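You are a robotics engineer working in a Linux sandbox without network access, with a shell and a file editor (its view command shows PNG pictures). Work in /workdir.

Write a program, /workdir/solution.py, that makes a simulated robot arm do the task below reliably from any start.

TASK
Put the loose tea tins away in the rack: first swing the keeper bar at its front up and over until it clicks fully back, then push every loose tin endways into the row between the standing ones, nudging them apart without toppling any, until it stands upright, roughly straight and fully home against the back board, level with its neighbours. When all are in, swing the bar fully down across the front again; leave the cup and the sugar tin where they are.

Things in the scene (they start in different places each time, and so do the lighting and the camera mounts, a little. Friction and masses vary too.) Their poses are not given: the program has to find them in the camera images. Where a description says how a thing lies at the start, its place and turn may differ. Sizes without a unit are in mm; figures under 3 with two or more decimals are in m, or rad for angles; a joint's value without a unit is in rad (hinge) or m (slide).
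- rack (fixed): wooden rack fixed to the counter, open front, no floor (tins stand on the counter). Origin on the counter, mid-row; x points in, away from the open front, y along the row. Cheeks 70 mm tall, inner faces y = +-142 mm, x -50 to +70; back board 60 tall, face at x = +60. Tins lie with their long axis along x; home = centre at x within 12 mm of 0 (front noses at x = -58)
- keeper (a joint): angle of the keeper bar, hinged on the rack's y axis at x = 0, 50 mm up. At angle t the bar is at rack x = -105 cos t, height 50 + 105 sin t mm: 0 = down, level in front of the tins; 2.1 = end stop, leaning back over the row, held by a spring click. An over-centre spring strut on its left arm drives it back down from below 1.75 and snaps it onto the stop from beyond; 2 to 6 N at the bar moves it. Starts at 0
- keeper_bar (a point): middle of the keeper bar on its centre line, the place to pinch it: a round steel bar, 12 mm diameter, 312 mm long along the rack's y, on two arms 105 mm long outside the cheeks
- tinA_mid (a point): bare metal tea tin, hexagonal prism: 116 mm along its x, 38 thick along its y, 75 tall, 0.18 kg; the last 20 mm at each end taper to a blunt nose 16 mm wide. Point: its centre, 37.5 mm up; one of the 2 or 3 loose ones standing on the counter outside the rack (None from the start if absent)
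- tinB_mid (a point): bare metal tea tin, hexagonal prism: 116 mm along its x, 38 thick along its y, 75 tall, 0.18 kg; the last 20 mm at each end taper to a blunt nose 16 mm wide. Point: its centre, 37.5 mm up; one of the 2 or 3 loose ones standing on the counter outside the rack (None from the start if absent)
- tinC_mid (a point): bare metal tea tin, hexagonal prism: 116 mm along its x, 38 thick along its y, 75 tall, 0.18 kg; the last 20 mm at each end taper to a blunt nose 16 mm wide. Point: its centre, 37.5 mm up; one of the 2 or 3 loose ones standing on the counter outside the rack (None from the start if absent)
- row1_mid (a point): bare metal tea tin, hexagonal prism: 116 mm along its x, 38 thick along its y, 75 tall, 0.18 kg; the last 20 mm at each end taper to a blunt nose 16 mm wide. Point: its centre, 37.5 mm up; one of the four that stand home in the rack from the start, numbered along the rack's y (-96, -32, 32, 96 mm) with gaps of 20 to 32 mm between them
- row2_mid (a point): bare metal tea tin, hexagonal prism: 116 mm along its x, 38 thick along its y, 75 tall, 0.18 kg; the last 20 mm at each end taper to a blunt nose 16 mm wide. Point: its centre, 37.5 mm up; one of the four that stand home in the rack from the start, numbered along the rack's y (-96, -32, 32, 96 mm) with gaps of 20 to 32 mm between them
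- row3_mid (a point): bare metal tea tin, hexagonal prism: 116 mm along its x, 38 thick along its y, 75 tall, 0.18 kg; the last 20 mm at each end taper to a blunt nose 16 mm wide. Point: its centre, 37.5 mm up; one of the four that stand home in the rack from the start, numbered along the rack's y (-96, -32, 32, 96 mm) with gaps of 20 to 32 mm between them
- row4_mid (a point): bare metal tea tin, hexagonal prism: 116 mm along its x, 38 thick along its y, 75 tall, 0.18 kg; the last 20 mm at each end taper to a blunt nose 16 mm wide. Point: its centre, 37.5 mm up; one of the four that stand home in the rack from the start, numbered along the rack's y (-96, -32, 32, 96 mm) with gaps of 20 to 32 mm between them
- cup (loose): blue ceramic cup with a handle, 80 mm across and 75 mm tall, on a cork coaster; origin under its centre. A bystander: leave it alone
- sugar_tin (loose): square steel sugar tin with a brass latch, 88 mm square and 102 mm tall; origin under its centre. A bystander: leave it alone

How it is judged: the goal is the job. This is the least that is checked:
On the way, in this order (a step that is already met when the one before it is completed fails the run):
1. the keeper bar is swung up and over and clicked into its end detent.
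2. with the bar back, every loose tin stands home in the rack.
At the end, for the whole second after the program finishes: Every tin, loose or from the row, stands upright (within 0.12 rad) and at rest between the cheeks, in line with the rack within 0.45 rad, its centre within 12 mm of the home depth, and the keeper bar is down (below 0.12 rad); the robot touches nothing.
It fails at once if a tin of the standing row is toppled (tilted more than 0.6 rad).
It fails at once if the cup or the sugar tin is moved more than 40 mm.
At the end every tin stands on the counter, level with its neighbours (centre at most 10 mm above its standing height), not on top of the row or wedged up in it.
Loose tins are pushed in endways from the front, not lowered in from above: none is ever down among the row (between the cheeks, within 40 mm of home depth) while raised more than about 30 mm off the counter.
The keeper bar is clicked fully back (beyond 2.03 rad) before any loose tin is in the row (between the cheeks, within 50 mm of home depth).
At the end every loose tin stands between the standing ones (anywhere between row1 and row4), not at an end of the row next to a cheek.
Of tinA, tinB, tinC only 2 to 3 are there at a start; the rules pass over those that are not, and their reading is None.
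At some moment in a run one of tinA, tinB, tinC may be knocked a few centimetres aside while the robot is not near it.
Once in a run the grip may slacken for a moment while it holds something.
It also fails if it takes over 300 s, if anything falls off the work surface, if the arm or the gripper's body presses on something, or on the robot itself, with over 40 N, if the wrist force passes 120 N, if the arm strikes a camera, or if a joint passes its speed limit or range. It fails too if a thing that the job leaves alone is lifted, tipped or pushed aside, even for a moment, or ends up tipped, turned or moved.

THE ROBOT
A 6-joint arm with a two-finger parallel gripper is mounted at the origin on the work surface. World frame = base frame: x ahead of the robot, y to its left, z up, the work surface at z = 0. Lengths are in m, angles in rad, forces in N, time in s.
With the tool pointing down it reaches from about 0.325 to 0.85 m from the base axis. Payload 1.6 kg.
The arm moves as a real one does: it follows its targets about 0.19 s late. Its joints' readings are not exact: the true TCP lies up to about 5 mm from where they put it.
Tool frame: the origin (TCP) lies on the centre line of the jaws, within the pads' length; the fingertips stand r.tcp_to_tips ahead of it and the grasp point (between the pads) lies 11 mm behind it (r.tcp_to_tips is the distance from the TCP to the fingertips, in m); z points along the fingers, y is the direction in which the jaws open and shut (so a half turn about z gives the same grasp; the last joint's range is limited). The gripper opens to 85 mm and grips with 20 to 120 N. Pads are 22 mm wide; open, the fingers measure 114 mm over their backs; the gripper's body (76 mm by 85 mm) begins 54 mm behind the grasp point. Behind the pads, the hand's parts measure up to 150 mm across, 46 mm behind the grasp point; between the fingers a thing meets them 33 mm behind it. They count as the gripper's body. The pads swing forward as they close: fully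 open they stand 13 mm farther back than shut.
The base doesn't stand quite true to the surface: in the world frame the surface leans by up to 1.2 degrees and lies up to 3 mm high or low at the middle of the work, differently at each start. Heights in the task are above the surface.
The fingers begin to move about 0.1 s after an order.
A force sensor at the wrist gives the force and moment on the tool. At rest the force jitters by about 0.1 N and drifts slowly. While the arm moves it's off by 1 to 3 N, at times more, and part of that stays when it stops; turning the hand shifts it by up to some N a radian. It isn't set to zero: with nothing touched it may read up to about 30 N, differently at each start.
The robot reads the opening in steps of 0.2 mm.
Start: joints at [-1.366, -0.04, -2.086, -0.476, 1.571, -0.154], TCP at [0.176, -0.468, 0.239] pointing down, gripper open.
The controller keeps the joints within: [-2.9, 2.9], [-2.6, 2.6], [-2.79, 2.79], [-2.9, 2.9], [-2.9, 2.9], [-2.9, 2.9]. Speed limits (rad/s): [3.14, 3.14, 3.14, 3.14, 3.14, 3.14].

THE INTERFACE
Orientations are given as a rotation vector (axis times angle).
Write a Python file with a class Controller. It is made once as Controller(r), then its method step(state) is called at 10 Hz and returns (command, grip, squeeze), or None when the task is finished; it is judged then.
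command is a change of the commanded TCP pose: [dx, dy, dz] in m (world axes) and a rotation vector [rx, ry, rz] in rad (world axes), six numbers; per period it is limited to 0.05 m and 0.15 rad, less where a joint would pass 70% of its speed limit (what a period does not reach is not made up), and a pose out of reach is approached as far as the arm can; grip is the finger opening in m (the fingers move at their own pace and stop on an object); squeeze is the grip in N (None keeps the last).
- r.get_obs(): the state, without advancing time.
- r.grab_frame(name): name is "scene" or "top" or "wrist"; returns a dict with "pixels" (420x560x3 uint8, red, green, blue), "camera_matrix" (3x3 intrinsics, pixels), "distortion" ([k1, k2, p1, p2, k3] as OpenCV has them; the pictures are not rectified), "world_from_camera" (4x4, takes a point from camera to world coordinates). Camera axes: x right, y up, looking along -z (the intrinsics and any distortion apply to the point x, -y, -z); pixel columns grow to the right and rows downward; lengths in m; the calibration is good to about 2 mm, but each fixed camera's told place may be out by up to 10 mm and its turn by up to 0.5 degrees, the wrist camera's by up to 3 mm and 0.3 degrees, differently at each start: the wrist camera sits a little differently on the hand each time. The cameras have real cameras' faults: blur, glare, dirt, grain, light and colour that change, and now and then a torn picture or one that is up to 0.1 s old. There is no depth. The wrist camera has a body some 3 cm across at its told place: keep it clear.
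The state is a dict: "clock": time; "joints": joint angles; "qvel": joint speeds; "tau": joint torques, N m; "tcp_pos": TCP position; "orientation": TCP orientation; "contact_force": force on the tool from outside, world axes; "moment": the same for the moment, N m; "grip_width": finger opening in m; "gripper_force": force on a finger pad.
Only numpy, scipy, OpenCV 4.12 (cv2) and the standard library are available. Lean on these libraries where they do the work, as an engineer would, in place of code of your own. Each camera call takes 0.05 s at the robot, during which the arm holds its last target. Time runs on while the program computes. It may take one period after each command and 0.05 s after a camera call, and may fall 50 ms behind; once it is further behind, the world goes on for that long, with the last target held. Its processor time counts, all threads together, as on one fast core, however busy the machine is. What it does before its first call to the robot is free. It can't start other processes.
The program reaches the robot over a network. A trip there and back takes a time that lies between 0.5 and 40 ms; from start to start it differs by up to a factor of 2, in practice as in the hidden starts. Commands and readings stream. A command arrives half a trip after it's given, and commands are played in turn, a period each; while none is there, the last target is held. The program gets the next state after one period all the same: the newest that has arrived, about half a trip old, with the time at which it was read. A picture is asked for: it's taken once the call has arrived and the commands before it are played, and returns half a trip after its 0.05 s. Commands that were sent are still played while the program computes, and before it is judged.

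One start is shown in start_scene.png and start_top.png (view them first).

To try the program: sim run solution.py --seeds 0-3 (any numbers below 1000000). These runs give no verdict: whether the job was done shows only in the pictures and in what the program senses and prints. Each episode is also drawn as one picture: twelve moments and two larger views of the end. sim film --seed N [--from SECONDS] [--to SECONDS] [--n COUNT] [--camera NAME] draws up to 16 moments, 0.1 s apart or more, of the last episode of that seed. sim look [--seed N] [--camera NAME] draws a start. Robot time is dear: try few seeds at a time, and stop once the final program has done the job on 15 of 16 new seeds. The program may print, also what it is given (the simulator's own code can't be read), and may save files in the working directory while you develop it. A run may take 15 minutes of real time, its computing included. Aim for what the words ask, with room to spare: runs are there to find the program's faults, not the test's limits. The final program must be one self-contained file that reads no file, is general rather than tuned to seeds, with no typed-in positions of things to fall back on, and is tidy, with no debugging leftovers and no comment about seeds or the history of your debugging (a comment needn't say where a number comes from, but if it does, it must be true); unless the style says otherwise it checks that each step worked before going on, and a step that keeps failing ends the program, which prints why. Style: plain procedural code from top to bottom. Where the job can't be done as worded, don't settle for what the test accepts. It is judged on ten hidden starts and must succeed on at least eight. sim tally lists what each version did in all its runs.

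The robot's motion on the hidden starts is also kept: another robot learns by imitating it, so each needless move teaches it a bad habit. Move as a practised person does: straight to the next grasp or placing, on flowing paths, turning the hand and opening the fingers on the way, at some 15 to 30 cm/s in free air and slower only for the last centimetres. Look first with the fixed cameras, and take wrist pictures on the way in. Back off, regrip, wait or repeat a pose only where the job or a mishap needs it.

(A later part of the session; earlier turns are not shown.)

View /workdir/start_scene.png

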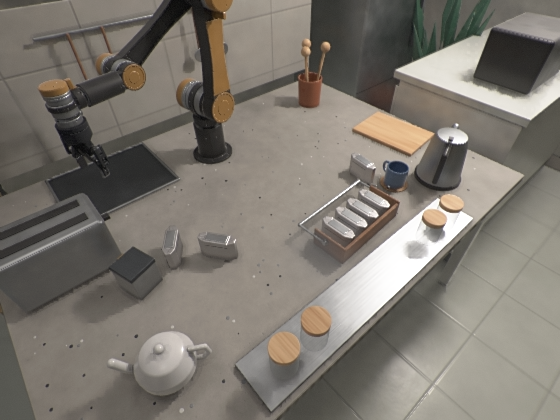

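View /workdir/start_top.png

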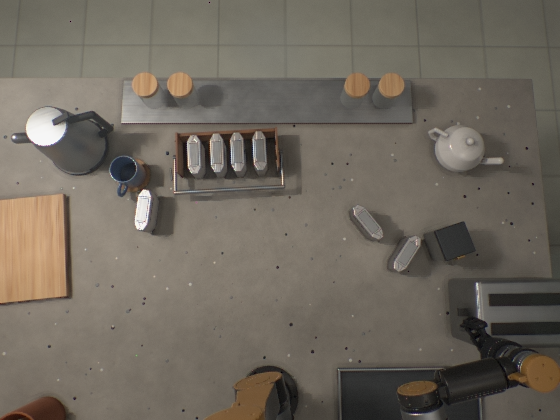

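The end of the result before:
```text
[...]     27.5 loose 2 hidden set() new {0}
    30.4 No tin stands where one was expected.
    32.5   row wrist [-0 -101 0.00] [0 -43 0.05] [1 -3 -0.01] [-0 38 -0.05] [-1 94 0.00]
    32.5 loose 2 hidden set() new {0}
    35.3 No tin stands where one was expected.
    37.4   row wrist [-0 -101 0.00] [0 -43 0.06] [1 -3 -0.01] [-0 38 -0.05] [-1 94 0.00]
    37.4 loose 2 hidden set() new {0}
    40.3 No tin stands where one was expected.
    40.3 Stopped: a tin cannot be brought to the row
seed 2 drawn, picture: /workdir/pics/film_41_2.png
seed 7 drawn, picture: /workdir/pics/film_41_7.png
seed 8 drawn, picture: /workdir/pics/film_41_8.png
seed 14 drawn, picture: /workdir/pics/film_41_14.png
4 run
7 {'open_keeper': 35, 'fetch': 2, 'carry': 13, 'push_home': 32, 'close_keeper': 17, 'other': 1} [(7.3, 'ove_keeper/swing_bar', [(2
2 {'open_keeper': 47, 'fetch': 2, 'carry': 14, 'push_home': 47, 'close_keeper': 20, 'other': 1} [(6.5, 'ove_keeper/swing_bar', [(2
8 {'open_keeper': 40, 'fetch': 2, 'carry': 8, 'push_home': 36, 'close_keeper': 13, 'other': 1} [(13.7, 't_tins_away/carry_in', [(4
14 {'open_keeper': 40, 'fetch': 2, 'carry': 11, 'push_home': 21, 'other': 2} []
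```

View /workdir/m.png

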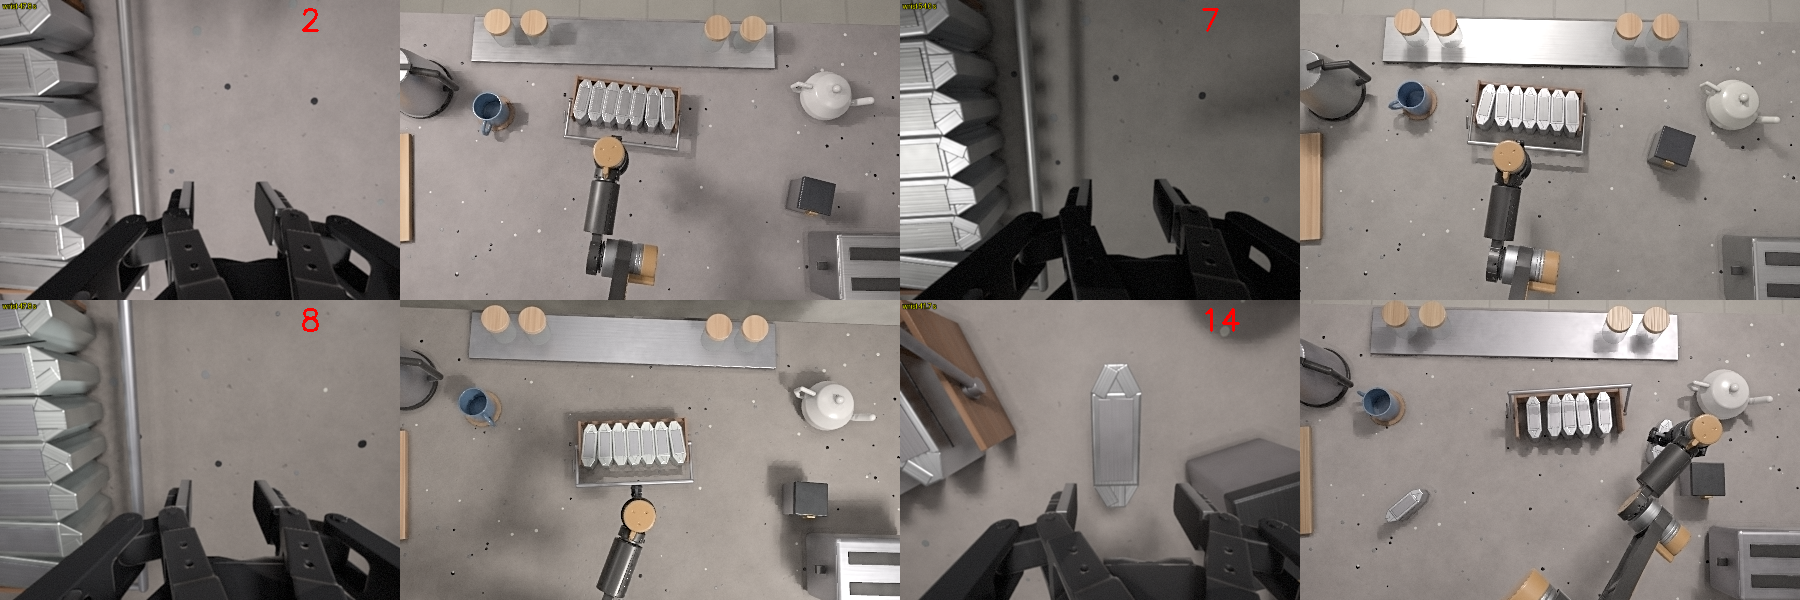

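```bash
cd /workdir/dev; grep 'tin fit' ../data/r14.txt | head -8; python3 -c "
from c import *
log,fr,w=run(14)
W=[f['pixels'] for t,n,f in fr if n=='wrist' and 19<t<21]
cv2.imwrite('../m.png',np.hstack([cv2.resize(x[60:330,200:420],None,fx=2.5,fy=2.5) for x in W[::2]])[:,:,::-1])"
```

View /workdir/m.png

```text
    9.1 tin fit [ 0.4342 -0.3394 -0.0059 -1.6066] 0.4935743808746338 0.9782608695652174
    9.4 tin fit [ 0.4344 -0.339  -0.0066 -1.6023] 0.584927499294281 0.9891304347826086
    19.2 tin fit [ 0.5486 -0.3799 -0.0069 -0.3334] 0.5984795689582825 0.8586956521739131
    19.5 tin fit [ 0.5481 -0.3794 -0.006  -0.3107] 0.36858290433883667 0.7065217391304348
    19.8 tin fit [ 0.4587 -0.3968 -0.0084 -0.0946] 0.42058539390563965 0.2391304347826087
    20.0 tin fit [ 0.4589 -0.3997 -0.0086 -0.0069] 0.40007978677749634 0.34782608695652173
    20.3 tin fit [ 0.467  -0.3692 -0.0073 -1.0483] 0.39391008019447327 0.509090909090909
    20.6 tin fit [ 0.4782 -0.3759 -0.0093 -0.9839] 0.37713274359703064 0.42857142857142855
```

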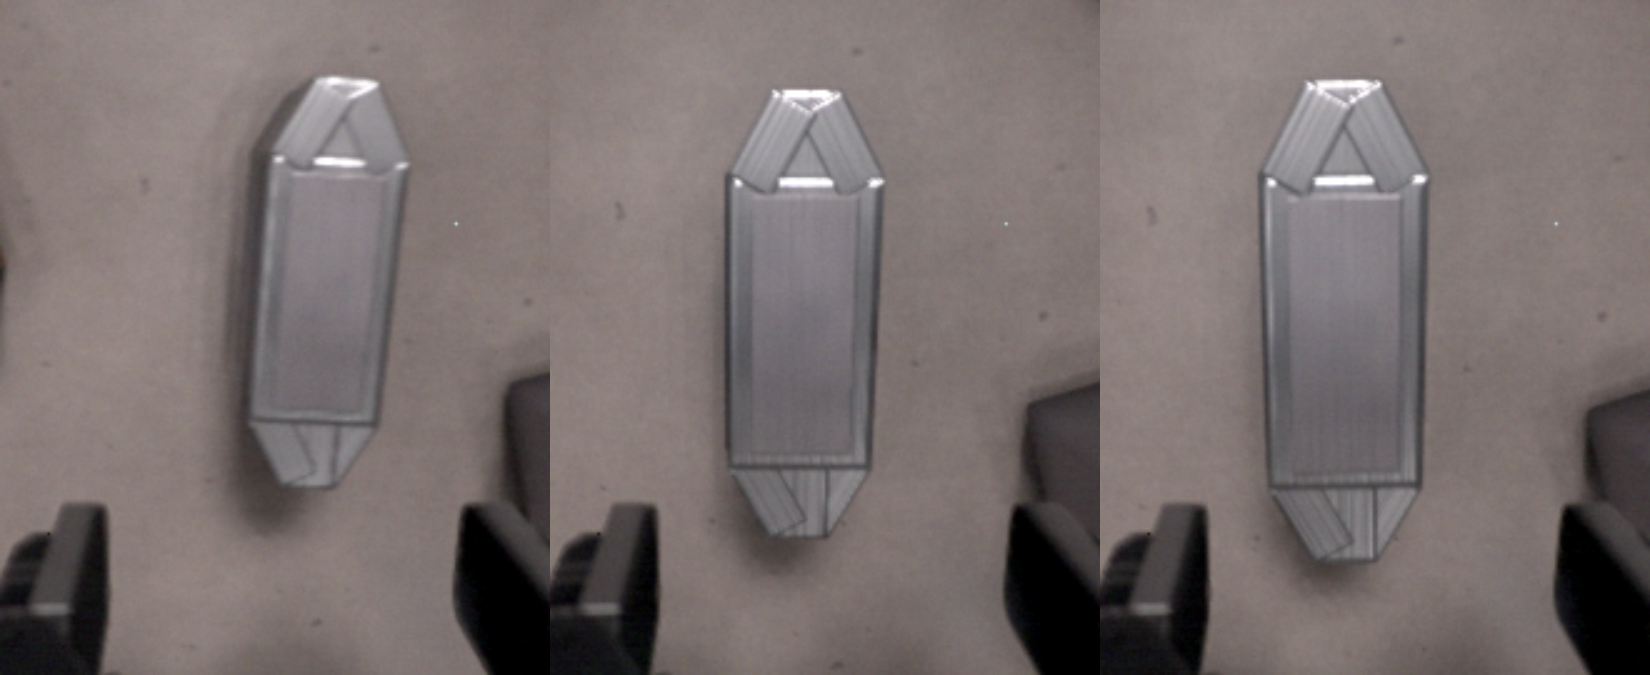

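```bash
cd /workdir/dev; cat > t6.py <<'E'
import pickle,sys,time,main,glob
from main import *
rng=np.random.default_rng(0);R=[]
for p in sorted(glob.glob('/workdir/data/r*.pkl')):
    f=open(p,'rb');steps=[]
    while True:
        try: steps.append(pickle.load(f))
        except EOFError: break
    for (st,q,g,nm),fr,w in steps:
        for t,n,F in fr:
            if n!='wrist' or 'fetch/come_down' not in nm and 'fetch/descend' not in nm or st['grip_width']<.045 or t>22 and 'r14' in p: continue
            arm=SimpleNamespace(robot=SimpleNamespace(grab_frame=lambda n:F),state=st,pose=q);P=picture(arm,n)
            prior=hand_over(q,GRIP_BACK,0);prior[2]=w.rack[2]
            A=np.arange(-9,10)*.07;win=prior+[0,0,TIN_HEIGHT,0];o=[]
            for sg,cell in ((True,.002),(False,.002),(False,.0015)):
                t0=time.process_time();c=find_shape(P,TIN,win,(.04,.04),A,cell,signed=sg);t0=time.process_time()-t0
                ps,sh=fit_tin(P,c[0]-[0,0,TIN_HEIGHT,0,0],.008);d=to_local(prior,ps)*1e3
                o.append('%.2f/%.2f sh%.2f (%3.0f %3.0f %3.0f) %.3f'%(c[0,4],c[1,4] if len(c)>1 else 0,sh,*d,t0))
            print(p[14:-4],'%.0f'%t,' | '.join(o))
E
python3 t6.py
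```

```bash
cd /workdir; sim run dev/snap.py --seeds 20-59 > o2.txt; python3 - <<'E'
import re,os
t=open('o2.txt').read()
for s,k in re.findall(r'seed (\d+):.*?printed:\s+(\d+)',t,re.S): os.rename(f'data/snap{k}.pkl',f'data/s{s}.pkl')
E
cd dev; cat > t7.py <<'E'
import main
from main import *
from c import load,ortho
main.print=lambda *a:None
ims=[]
for s in range(20,60):
    d=load(s);arm=SimpleNamespace(robot=SimpleNamespace(grab_frame=lambda n:d[n]))
    w=survey(arm);arm.pose=hand_at_bar(w.rack,2.1);top=picture(arm,'top')
    im=ortho(d['top'],.075,.003,(.8,.2),(.55,-.6)).copy()
    px=lambda P:np.int32(np.c_[(.55-P[:,1])/.003,(.8-P[:,0])/.003].round())
    for P in (w.cup,w.sugar): cv2.polylines(im,[px(P)],True,(255,255,0))
    k=0;info=['%.2f'%min(likeness(top,t)) for t in w.loose]
    while w.loose:
        i,p=choose_tin(arm,w);del w.loose[i]
        g,pl,e,f=plan_slot(w,p,len(w.loose));h=hand_over(p,-GRIP_BACK,GRIP_Z);end=line_up(w,e)
        path=rounded(way_to_row(w,h,end));col=[(255,0,0),(0,255,0),(0,128,255)][k];k+=1
        info.append('room %.0f%s'%(1e3*grasp_room(h,*obstacle_maps(w,w.loose)[:2]),' HIGH'*int(path[:,2].max()>.1)))
        cv2.polylines(im,[px(path)],False,col,1);cv2.circle(im,px(p[None])[0].tolist(),3,col,-1)
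        add_to_row(w,g,pl,f);w.row[pl][0]=0;arm.pose=end
    cv2.putText(im,str(s),(5,190),0,.6,(255,0,0),2);print(s,*info);ims.append(im)
cv2.imwrite('../m2.png',np.vstack([np.hstack(ims[i:i+5]) for i in range(0,40,5)])[:,:,::-1])
E
python3 t7.py
```

View /workdir/m2.png

```text
r0 11 0.85/0.19 sh1.00 ( -5  -5   1) 0.012 | 0.82/0.46 sh1.00 ( -5  -5   1) 0.011 | 0.84/0.42 sh1.00 ( -5  -5   1) 0.018
r0 12 0.86/0.00 sh1.00 ( -3  -4   0) 0.012 | 0.83/0.39 sh1.00 ( -3  -4   0) 0.011 | 0.81/0.37 sh1.00 ( -3  -4   0) 0.018
r0 22 0.85/0.37 sh1.00 (  1  -5  -5) 0.011 | 0.83/0.34 sh1.00 (  1  -5  -5) 0.011 | 0.81/0.33 sh1.00 (  1  -5  -5) 0.017
r0 22 0.82/0.24 sh1.00 (  1  -3  -4) 0.011 | 0.78/0.38 sh1.00 (  1  -3  -4) 0.011 | 0.82/0.36 sh0.97 (  1  -3  -4) 0.017
r0 33 0.85/0.00 sh0.76 (  3   3  -3) 0.011 | 0.80/0.30 sh0.76 (  3   3  -3) 0.010 | 0.79/0.30 sh0.75 (  3   3  -3) 0.017
r0 33 0.83/0.20 sh0.75 (  1   2  -4) 0.011 | 0.79/0.32 sh0.75 (  1   2  -4) 0.011 | 0.82/0.42 sh0.76 (  1   2  -4) 0.017
r1 10 0.81/0.00 sh0.86 ( -4  -1  -0) 0.011 | 0.76/0.30 sh0.86 ( -4  -1  -0) 0.011 | 0.77/0.28 sh0.85 ( -3  -0   1) 0.018
r1 10 0.78/0.00 sh0.78 ( -4  -1  -2) 0.011 | 0.72/0.28 sh0.78 ( -4  -1  -2) 0.011 | 0.72/0.28 sh0.77 ( -4  -0  -1) 0.018
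r1 20 0.83/0.34 sh0.53 (  2  -2   6) 0.011 | 0.79/0.30 sh0.55 (  2  -2   6) 0.010 | 0.81/0.29 sh0.55 (  2  -2   6) 0.018
r1 21 0.78/0.33 sh0.60 (  2  -1   4) 0.011 | 0.72/0.29 sh0.60 (  2  -1   4) 0.012 | 0.73/0.28 sh0.59 (  2  -1   4) 0.018
r12 10 0.59/0.35 sh0.74 (  1  -3  -2) 0.011 | 0.54/0.51 sh0.74 (  1  -3  -2) 0.011 | 0.67/0.20 sh0.74 (  1  -3  -2) 0.019
r12 10 0.47/0.27 sh0.68 (  0  -1  -3) 0.012 | 0.62/0.50 sh0.68 (  0  -1  -3) 0.012 | 0.67/0.23 sh0.68 (  0  -1  -3) 0.018
r12 21 0.78/0.24 sh0.96 (  1   4  -3) 0.012 | 0.76/0.23 sh0.96 (  1   4  -3) 0.012 | 0.76/0.23 sh0.97 (  1   4  -3) 0.017
r12 21 0.75/0.29 sh0.92 ( -0   2  -6) 0.012 | 0.71/0.22 sh0.93 ( -0   2  -6) 0.011 | 0.74/0.24 sh0.95 ( -0   2  -6) 0.018
r12 21 0.72/0.35 sh0.93 (  0   1  -7) 0.012 | 0.71/0.23 sh0.92 (  0   1  -7) 0.011 | 0.75/0.25 sh0.92 (  0   1  -7) 0.017
r12 32 0.81/0.32 sh0.89 ( -1  -3   0) 0.012 | 0.75/0.33 sh0.89 ( -1  -3   0) 0.012 | 0.74/0.34 sh0.89 ( -1  -3   0) 0.017
r12 32 0.76/0.00 sh0.82 ( -0  -2   0) 0.012 | 0.65/0.25 sh0.82 ( -0  -2   0) 0.011 | 0.67/0.26 sh0.80 ( -0  -2   0) 0.018
r14 9 0.54/0.25 sh0.97 (  1  -5  -2) 0.011 | 0.55/0.38 sh0.96 (  1  -5  -2) 0.011 | 0.62/0.34 sh0.97 (  1  -5  -2) 0.019
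r14 9 0.48/0.00 sh0.99 (  0  -3  -3) 0.011 | 0.52/0.34 sh0.99 (  0  -3  -3) 0.011 | 0.61/0.34 sh0.99 (  0  -3  -3) 0.017
r14 19 0.53/0.32 sh0.83 ( -1  -4  -2) 0.011 | 0.70/0.32 sh0.77 ( -1  -4  -1) 0.011 | 0.72/0.32 sh0.76 ( -1  -4  -1) 0.017
r14 19 0.37/0.32 sh0.68 ( -1  -3  -2) 0.011 | 0.63/0.32 sh0.68 ( -1  -3  -2) 0.011 | 0.69/0.31 sh0.68 ( -1  -3  -2) 0.017
r14 20 0.37/0.30 sh0.40 (-18 -37  13) 0.011 | 0.53/0.31 sh0.68 ( -1  -0  -2) 0.011 | 0.62/0.33 sh0.67 ( -1  -0  -2) 0.016
r14 20 0.38/0.27 sh0.45 (-17 -36  13) 0.012 | 0.56/0.31 sh0.71 ( -1   0  -2) 0.011 | 0.59/0.32 sh0.82 ( -0   1  -5) 0.017
r14 20 0.38/0.30 sh0.47 (-13 -36  12) 0.011 | 0.55/0.29 sh0.71 ( -1   0  -1) 0.010 | 0.60/0.30 sh0.71 ( -1   0  -1) 0.016
r15 10 0.77/0.22 sh0.95 (  2  -2  -5) 0.011 | 0.76/0.28 sh0.96 (  2  -2  -5) 0.011 | 0.74/0.25 sh0.97 (  2  -2  -5) 0.017
r15 10 0.69/0.24 sh0.90 (  1  -1  -6) 0.012 | 0.73/0.24 sh0.88 (  1  -1  -6) 0.011 | 0.75/0.25 sh0.89 (  1  -1  -6) 0.017
r15 21 0.86/0.00 sh1.00 (  1   3   5) 0.010 | 0.83/0.39 sh1.00 (  1   3   5) 0.011 | 0.81/0.39 sh1.00 (  1   3   5) 0.018
r15 21 0.83/0.00 sh1.00 (  0   2   4) 0.011 | 0.80/0.34 sh1.00 (  0   2   4) 0.011 | 0.81/0.35 sh1.00 (  0   2   4) 0.017
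r15 31 0.69/0.28 sh0.77 (  2  -1  -5) 0.011 | 0.63/0.38 sh0.82 (  2  -1  -5) 0.012 | 0.69/0.38 sh0.79 (  2  -1  -5) 0.018
r15 31 0.58/0.33 sh0.73 (  1  -0  -5) 0.011 | 0.61/0.41 sh0.73 (  1  -0  -5) 0.012 | 0.69/0.38 sh0.73 (  1  -0  -5) 0.017
r2 10 0.59/0.36 sh0.85 (  2  -1  -4) 0.011 | 0.62/0.24 sh0.96 (  2  -1  -4) 0.012 | 0.65/0.25 sh0.96 (  2  -1  -4) 0.018
r2 10 0.58/0.27 sh0.79 (  1  -1  -5) 0.012 | 0.64/0.25 sh0.78 (  1  -1  -5) 0.012 | 0.68/0.26 sh0.76 (  1  -1  -5) 0.017
r2 21 0.80/0.37 sh0.93 ( -4  -3   1) 0.011 | 0.76/0.47 sh0.93 ( -4  -3   1) 0.011 | 0.76/0.43 sh0.93 ( -4  -3   1) 0.017
r2 21 0.73/0.26 sh1.00 ( -3  -2   1) 0.012 | 0.71/0.40 sh1.00 ( -3  -2   1) 0.012 | 0.73/0.38 sh0.99 ( -3  -2   1) 0.019
r2 31 0.71/0.00 sh1.00 ( -2  -4  -9) 0.012 | 0.70/0.28 sh1.00 ( -2  -4  -9) 0.012 | 0.71/0.29 sh1.00 ( -2  -4  -9) 0.018
r2 31 0.67/0.00 sh1.00 ( -1  -3  -8) 0.012 | 0.60/0.31 sh1.00 ( -1  -3  -8) 0.012 | 0.68/0.31 sh1.00 ( -1  -3  -8) 0.018
r5 10 0.84/0.25 sh1.00 (  2  -4  -4) 0.012 | 0.80/0.32 sh1.00 (  2  -4  -4) 0.011 | 0.84/0.30 sh1.00 (  2  -4  -4) 0.017
r5 10 0.84/0.21 sh0.99 (  2  -2  -4) 0.011 | 0.81/0.27 sh0.99 (  2  -2  -4) 0.011 | 0.73/0.26 sh0.98 (  2  -2  -4) 0.017
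r5 20 0.86/0.00 sh0.93 ( -3   2   2) 0.011 | 0.82/0.28 sh0.93 ( -3   2   2) 0.011 | 0.83/0.28 sh0.93 ( -3   2   2) 0.017
r5 20 0.69/0.29 sh0.88 ( -5   1  -5) 0.012 | 0.68/0.29 sh0.88 ( -5   1  -5) 0.012 | 0.74/0.29 sh0.88 ( -5   1  -5) 0.018
r5 20 0.61/0.37 sh0.89 ( -3   1  -4) 0.012 | 0.63/0.34 sh0.89 ( -3   1  -4) 0.012 | 0.67/0.33 sh0.88 ( -3   1  -4) 0.018
r7 10 0.69/0.35 sh0.82 ( -2   2   0) 0.011 | 0.64/0.26 sh0.79 ( -2   2   0) 0.011 | 0.68/0.25 sh0.82 ( -2   2   0) 0.017
r7 11 0.66/0.36 sh0.78 ( -1   1   0) 0.011 | 0.68/0.27 sh0.79 ( -1   1   0) 0.011 | 0.71/0.28 sh0.79 ( -1   1   0) 0.016
r7 20 0.54/0.23 sh0.97 ( -2   0 -10) 0.011 | 0.67/0.43 sh0.96 ( -2   0 -10) 0.011 | 0.68/0.42 sh0.96 ( -2   0 -10) 0.016
r7 20 0.59/0.20 sh0.90 ( -1  -0  -8) 0.011 | 0.62/0.40 sh0.89 ( -1  -0  -8) 0.011 | 0.66/0.35 sh0.88 ( -1  -0  -8) 0.016
r7 31 0.70/0.29 sh1.00 (  3  -3  -9) 0.012 | 0.66/0.46 sh1.00 (  3  -3  -9) 0.012 | 0.71/0.45 sh1.00 (  3  -3  -9) 0.017
r7 31 0.71/0.30 sh1.00 (  2  -2  -9) 0.011 | 0.66/0.45 sh1.00 (  2  -2  -9) 0.011 | 0.63/0.44 sh1.00 (  2  -2  -9) 0.018
r8 10 0.87/0.30 sh1.00 ( -5  -1   0) 0.011 | 0.85/0.33 sh1.00 ( -5  -1   0) 0.011 | 0.87/0.31 sh1.00 ( -5  -1   0) 0.017
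r8 10 0.86/0.34 sh1.00 ( -3  -1   1) 0.011 | 0.83/0.29 sh1.00 ( -3  -1   1) 0.011 | 0.85/0.28 sh1.00 ( -3  -1   1) 0.018
r8 20 0.84/0.00 sh1.00 (  1  -1   3) 0.012 | 0.82/0.46 sh1.00 (  1  -1   3) 0.011 | 0.83/0.47 sh1.00 (  1  -1   3) 0.017
r8 20 0.82/0.00 sh1.00 (  1  -0   3) 0.012 | 0.79/0.42 sh1.00 (  1  -0   3) 0.012 | 0.82/0.41 sh1.00 (  1  -0   3) 0.019
r8 29 0.86/0.30 sh0.97 (  3  -3   2) 0.012 | 0.83/0.44 sh0.97 (  3  -3   2) 0.011 | 0.84/0.41 sh0.97 (  3  -3   2) 0.018
r8 30 0.86/0.30 sh0.87 (  2  -2   1) 0.011 | 0.83/0.31 sh0.87 (  2  -2   1) 0.011 | 0.82/0.37 sh0.87 (  2  -2   1) 0.018
r9 11 0.78/0.00 sh0.73 ( -1  -2   3) 0.013 | 0.72/0.27 sh0.73 ( -1  -2   3) 0.012 | 0.77/0.27 sh0.73 ( -1  -2   3) 0.017
r9 11 0.77/0.17 sh0.73 ( -1  -1   2) 0.013 | 0.69/0.29 sh0.73 ( -1  -1   2) 0.012 | 0.72/0.32 sh0.73 ( -1  -1   2) 0.018
r9 22 0.76/0.00 sh1.00 ( -1   1  -5) 0.011 | 0.73/0.38 sh1.00 ( -1   1  -5) 0.012 | 0.75/0.38 sh1.00 ( -1   1  -5) 0.019
r9 22 0.68/0.00 sh0.98 ( -0   0  -4) 0.011 | 0.67/0.30 sh0.98 ( -0   0  -4) 0.012 | 0.69/0.29 sh0.98 ( -0   0  -4) 0.018
r9 32 0.88/0.26 sh1.00 (  2  -4  -1) 0.012 | 0.86/0.29 sh1.00 (  2  -4  -1) 0.012 | 0.84/0.29 sh1.00 (  2  -4  -1) 0.017
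r9 32 0.88/0.17 sh0.99 (  1  -3  -1) 0.011 | 0.85/0.26 sh0.99 (  1  -3  -1) 0.011 | 0.84/0.26 sh0.99 (  1  -3  -1) 0.016
```

```text
20 0.82 0.77 0.62 room 34 room 61 room 72
21 0.73 0.70 room 149 room 156
22 0.81 0.80 room 124 room 154
23 0.83 0.83 0.81 room 32 room 22 room 82
24 0.86 0.83 room 86 room 92
25 0.81 0.82 0.79 room 50 room 40 room 123
26 0.83 0.83 0.79 room 57 room 108 room 98
27 0.83 0.76 0.75 room 78 room 93 room 83
28 0.84 0.85 room 157 room 12
29 0.79 0.82 room 92 room 79
30 0.85 0.83 0.79 room 39 room 66 room 40
31 0.80 0.76 room 105 room 114
32 0.83 0.84 room 267 room 128
33 0.85 0.80 room 113 room 36
34 0.86 0.84 0.82 room 99 room 201 room 0
35 0.83 0.83 0.82 room 93 room 51 room 163
36 0.82 0.82 room 63 room 88
37 0.82 0.78 room 189 room 32
38 0.82 0.80 0.61 room 179 room 88 room 75
39 0.83 0.84 0.83 room 69 room 90 room 8
40 0.82 0.80 0.80 room 42 room 24 room 112
41 0.86 0.84 0.84 room 131 room 48 room 68
42 0.77 0.81 room 40 room 146
43 0.86 0.84 0.79 room 126 room 75 room 208
44 0.79 0.72 room 31 room 29
45 0.86 0.81 room 69 room 149
46 0.80 0.71 room 214 room 112
47 0.83 0.85 0.80 room 94 room 221 room 25
48 0.82 0.84 room 116 room 79
49 0.80 0.80 0.75 room 194 room 108 room 68
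50 0.86 0.85 0.85 room 99 room 111 room 56
51 0.84 0.83 0.63 room 107 room 36 room 111
52 0.86 0.77 room 105 room 92
53 0.86 0.84 room 199 room 33
54 0.83 0.78 room 186 room 0
55 0.84 0.84 0.82 room 152 room 244 room 44
56 0.84 0.62 room 80 room 109
57 0.84 0.82 room 94 room 178
58 0.82 0.83 0.60 room 110 room 48 room 43
59 0.81 0.77 0.58 room 127 room 101 room 66
```

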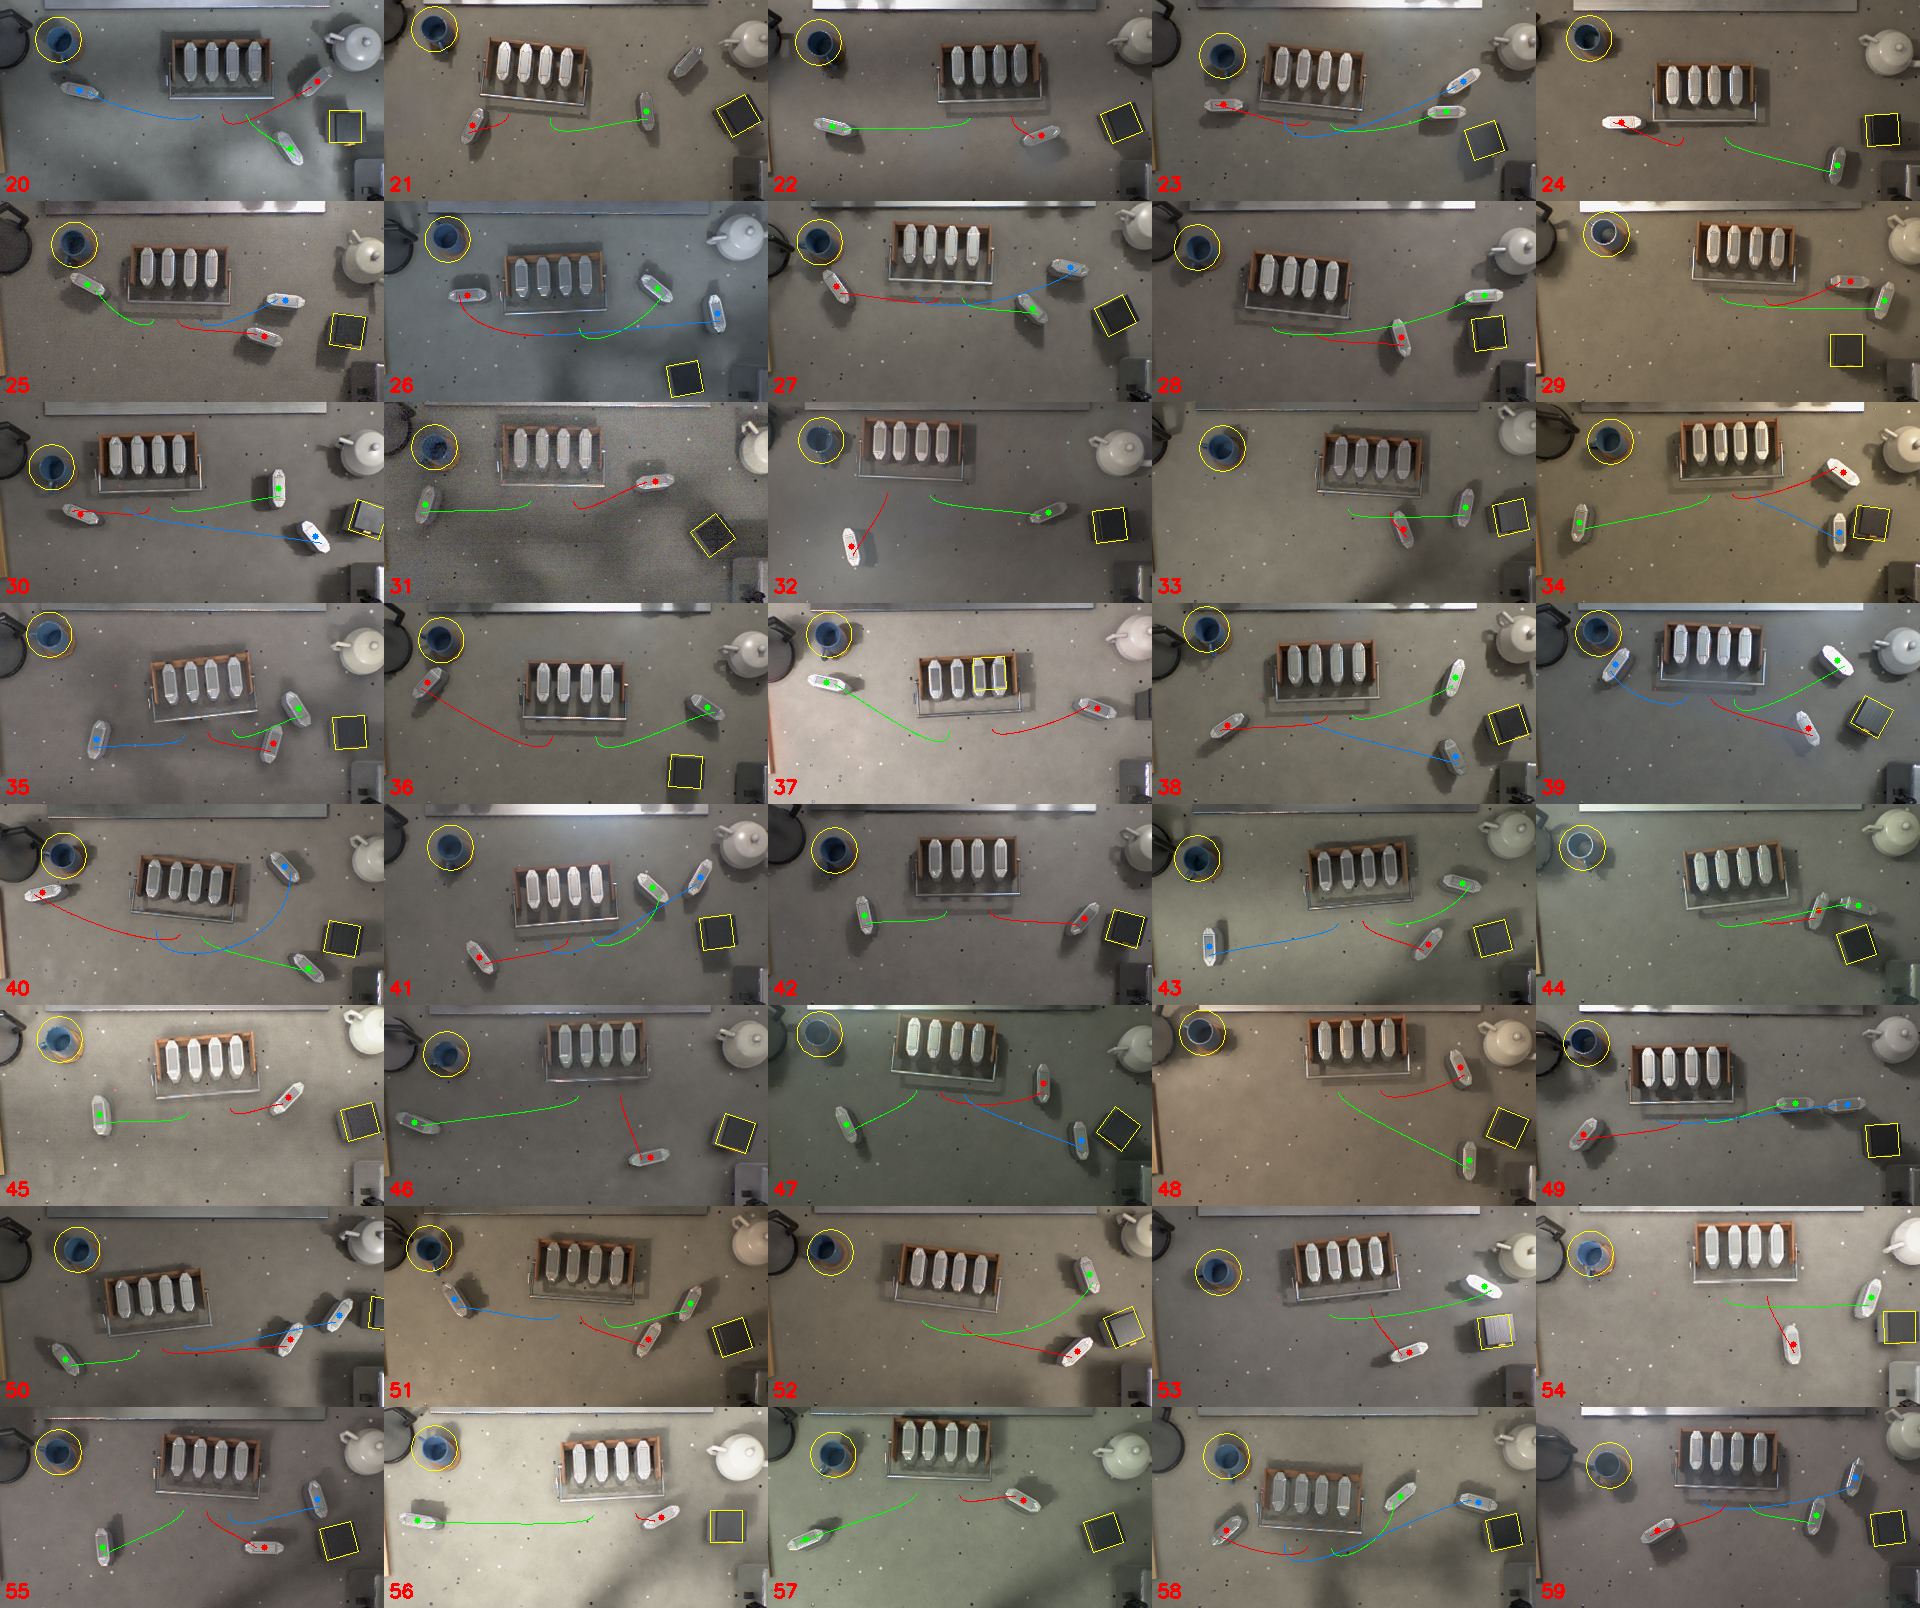

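```bash
cd /workdir/dev; cat > t8.py <<'E'
import main
from main import *
from c import load
main.print=lambda *a:None
def like(frame,pose):
    points = to_world(pose, at_height(LID_POINTS, TIN_HEIGHT))
    normals = at_height(turn(LID_NORMALS, pose[3]), 0.0);tangents = at_height(turn(LID_NORMALS, pose[3] + np.pi / 2), 0.0)
    across, along = (np.diff(sample(frame["light"], project(frame, points[:, None] + [[-0.002], [0.002]] * d[:, None])))[:, 0] for d in (normals, tangents))
    size = np.hypot(across, along) + 1e-9;v=(across/size)**6*size/(size+.02)
    return min(v[s*LID_POINTS[:,0]>.03].mean() for s in(-1,1))
rows=[]
for s in range(60):
    d=load(s);arm=SimpleNamespace(robot=SimpleNamespace(grab_frame=lambda n:d[n]))
    w=survey(arm);F=picture(arm,'top'),picture(arm,'scene');A=np.arange(36)*np.pi/36
    C=[]
    for f in F:
        for sg in (True,False):
            for c in find_shape(f,TIN,np.array([.53,0,.075,0]),(.32,.62),A,.003,signed=sg)[:16]:
                if not inside_rack(w.rack,c,.125) and np.hypot(*c[:2])>.295 and all(np.hypot(*(c-o)[:2])>.03 for o in C): C.append(c)
    for c in C:
        ft=[]
        for f in F:
            for sg in (True,False):
                b=find_shape(f,TIN,c[:4],(.03,.03),np.arange(-3,4)*.06,.002,signed=sg)[0];p=b[:4]-[0,0,.075,0]
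                ft+=[b[4],min(likeness(f,fit_tin(f,p,0,(2,1.5))[0])) if sg else like(f,p)]
        dist=min(np.hypot(*(c[:2]-t[:2])) for t in w.loose)
        rows.append([s,c[0],c[1],dist]+ft)
R=np.array(rows);np.save('t8.npy',R)
np.set_printoptions(precision=2,suppress=True,linewidth=150)
sc=np.maximum(R[:,4]+R[:,5],R[:,6]+R[:,7])/2,np.maximum(R[:,8]+R[:,9],R[:,10]+R[:,11])/2
R=np.c_[R,sc[0],sc[1],sc[0]+sc[1]];T=R[R[:,3]<.035];N=R[R[:,3]>.07]
print(T[np.argsort(T[:,-1])[:14]]);print(N[np.argsort(-N[:,-1])[:14]]);print(N[np.argsort(-N[:,-2])[:5]]);print(N[np.argsort(-N[:,-3])[:5]])
E
python3 t8.py
```

```text
[[46.    0.45  0.46  0.    0.76  0.69  0.73  0.66  0.28  0.11  0.24  0.27  0.73  0.26  0.98]
 [56.    0.46  0.45  0.    0.73  0.6   0.68  0.6   0.42  0.24  0.44  0.42  0.67  0.43  1.1 ]
 [15.    0.35  0.42  0.    0.8   0.64  0.76  0.63  0.36  0.23  0.44  0.38  0.72  0.41  1.13]
 [59.    0.62 -0.41  0.03  0.8   0.57  0.75  0.59  0.4   0.31  0.55  0.38  0.69  0.47  1.15]
 [39.    0.62  0.31  0.    0.83  0.84  0.8   0.82  0.24  0.11  0.4   0.25  0.83  0.33  1.16]
 [31.    0.49  0.43  0.    0.72  0.77  0.69  0.77  0.42  0.42  0.4   0.43  0.75  0.42  1.17]
 [ 2.    0.57 -0.28  0.    0.66  0.6   0.57  0.6   0.39  0.38  0.62  0.47  0.63  0.54  1.17]
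 [58.    0.43  0.33  0.    0.79  0.6   0.72  0.61  0.35  0.35  0.54  0.41  0.69  0.48  1.17]
 [38.    0.34 -0.36  0.    0.67  0.59  0.63  0.52  0.53  0.5   0.56  0.55  0.63  0.56  1.19]
 [21.    0.47 -0.24  0.    0.8   0.74  0.72  0.62  0.18  0.04  0.52  0.36  0.77  0.44  1.21]
 [27.    0.55  0.35  0.    0.84  0.83  0.8   0.81  0.38  0.2   0.43  0.34  0.83  0.38  1.21]
 [36.    0.56  0.42  0.    0.75  0.82  0.71  0.81  0.27  0.13  0.46  0.41  0.78  0.44  1.22]
 [ 3.    0.33  0.3   0.    0.81  0.62  0.74  0.58  0.33  0.05  0.58  0.43  0.71  0.51  1.22]
 [16.    0.42  0.38  0.    0.66  0.65  0.61  0.64  0.26  0.13  0.6   0.53  0.65  0.57  1.22]]
[[21.    0.61 -0.36  0.19  0.69  0.37  0.65  0.46  0.54  0.25  0.61  0.4   0.56  0.51  1.06]
 [24.    0.54 -0.11  0.34  0.17  0.21  0.51  0.5   0.21  0.24  0.49  0.42  0.51  0.45  0.96]
 [17.    0.68 -0.14  0.21  0.22  0.23  0.42  0.46  0.35  0.38  0.54  0.49  0.44  0.51  0.95]
 [55.    0.66 -0.24  0.21  0.21  0.26  0.45  0.45  0.28  0.19  0.56  0.43  0.45  0.49  0.94]
 [50.    0.68 -0.61  0.25  0.53  0.39  0.33  0.39  0.5   0.44  0.29  0.41  0.46  0.47  0.93]
 [37.    0.59 -0.2   0.26  0.22  0.16  0.45  0.42  0.31  0.32  0.49  0.49  0.44  0.49  0.93]
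 [36.    0.53 -0.19  0.24  0.22  0.19  0.52  0.53  0.26  0.23  0.46  0.34  0.52  0.4   0.92]
 [52.    0.7  -0.62  0.23  0.52  0.38  0.32  0.39  0.51  0.42  0.3   0.38  0.45  0.47  0.92]
 [23.    0.61 -0.09  0.28  0.26  0.    0.47  0.4   0.26  0.18  0.48  0.47  0.44  0.48  0.91]
 [19.    0.65 -0.58  0.21  0.5   0.41  0.27  0.4   0.48  0.43  0.28  0.42  0.46  0.45  0.91]
 [47.    0.64 -0.14  0.15  0.27  0.24  0.51  0.56  0.32  0.25  0.38  0.36  0.53  0.37  0.9 ]
 [32.    0.67 -0.05  0.31  0.21  0.12  0.48  0.45  0.22  0.11  0.48  0.38  0.47  0.43  0.9 ]
 [ 9.    0.76  0.62  0.43  0.32  0.14  0.33  0.44  0.38  0.25  0.54  0.48  0.38  0.51  0.89]
 [ 0.    0.55  0.54  0.23  0.36  0.21  0.43  0.39  0.43  0.24  0.51  0.45  0.41  0.48  0.89]]
[[14.    0.43  0.23  0.1   0.24  0.1   0.15  0.13  0.18  0.1   0.6   0.47  0.17  0.54  0.7 ]
 [37.    0.65  0.25  0.15  0.23  0.11  0.13  0.06  0.37  0.14  0.51  0.53  0.17  0.52  0.69]
 [17.    0.4   0.5   0.17  0.24  0.22  0.22  0.12  0.27  0.12  0.59  0.44  0.23  0.52  0.75]
 [38.    0.49  0.23  0.11  0.3   0.16  0.12  0.19  0.15  0.06  0.64  0.39  0.23  0.52  0.75]
 [ 2.    0.4   0.51  0.19  0.39  0.27  0.36  0.28  0.45  0.26  0.6   0.43  0.33  0.52  0.84]]
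[[38.    0.52 -0.31  0.08  0.41  0.07  0.61  0.51  0.28  0.06  0.21  0.07  0.56  0.17  0.73]
 [21.    0.61 -0.36  0.19  0.69  0.37  0.65  0.46  0.54  0.25  0.61  0.4   0.56  0.51  1.06]
 [10.    0.29 -0.62  0.32  0.48  0.4   0.57  0.52  0.09  0.07  0.06  0.13  0.55  0.1   0.64]
 [18.    0.3  -0.62  0.26  0.43  0.25  0.63  0.46  0.12  0.06  0.06  0.07  0.55  0.09  0.63]
 [12.    0.3  -0.62  0.32  0.65  0.42  0.56  0.41  0.15  0.08  0.06  0.06  0.54  0.11  0.65]]
```

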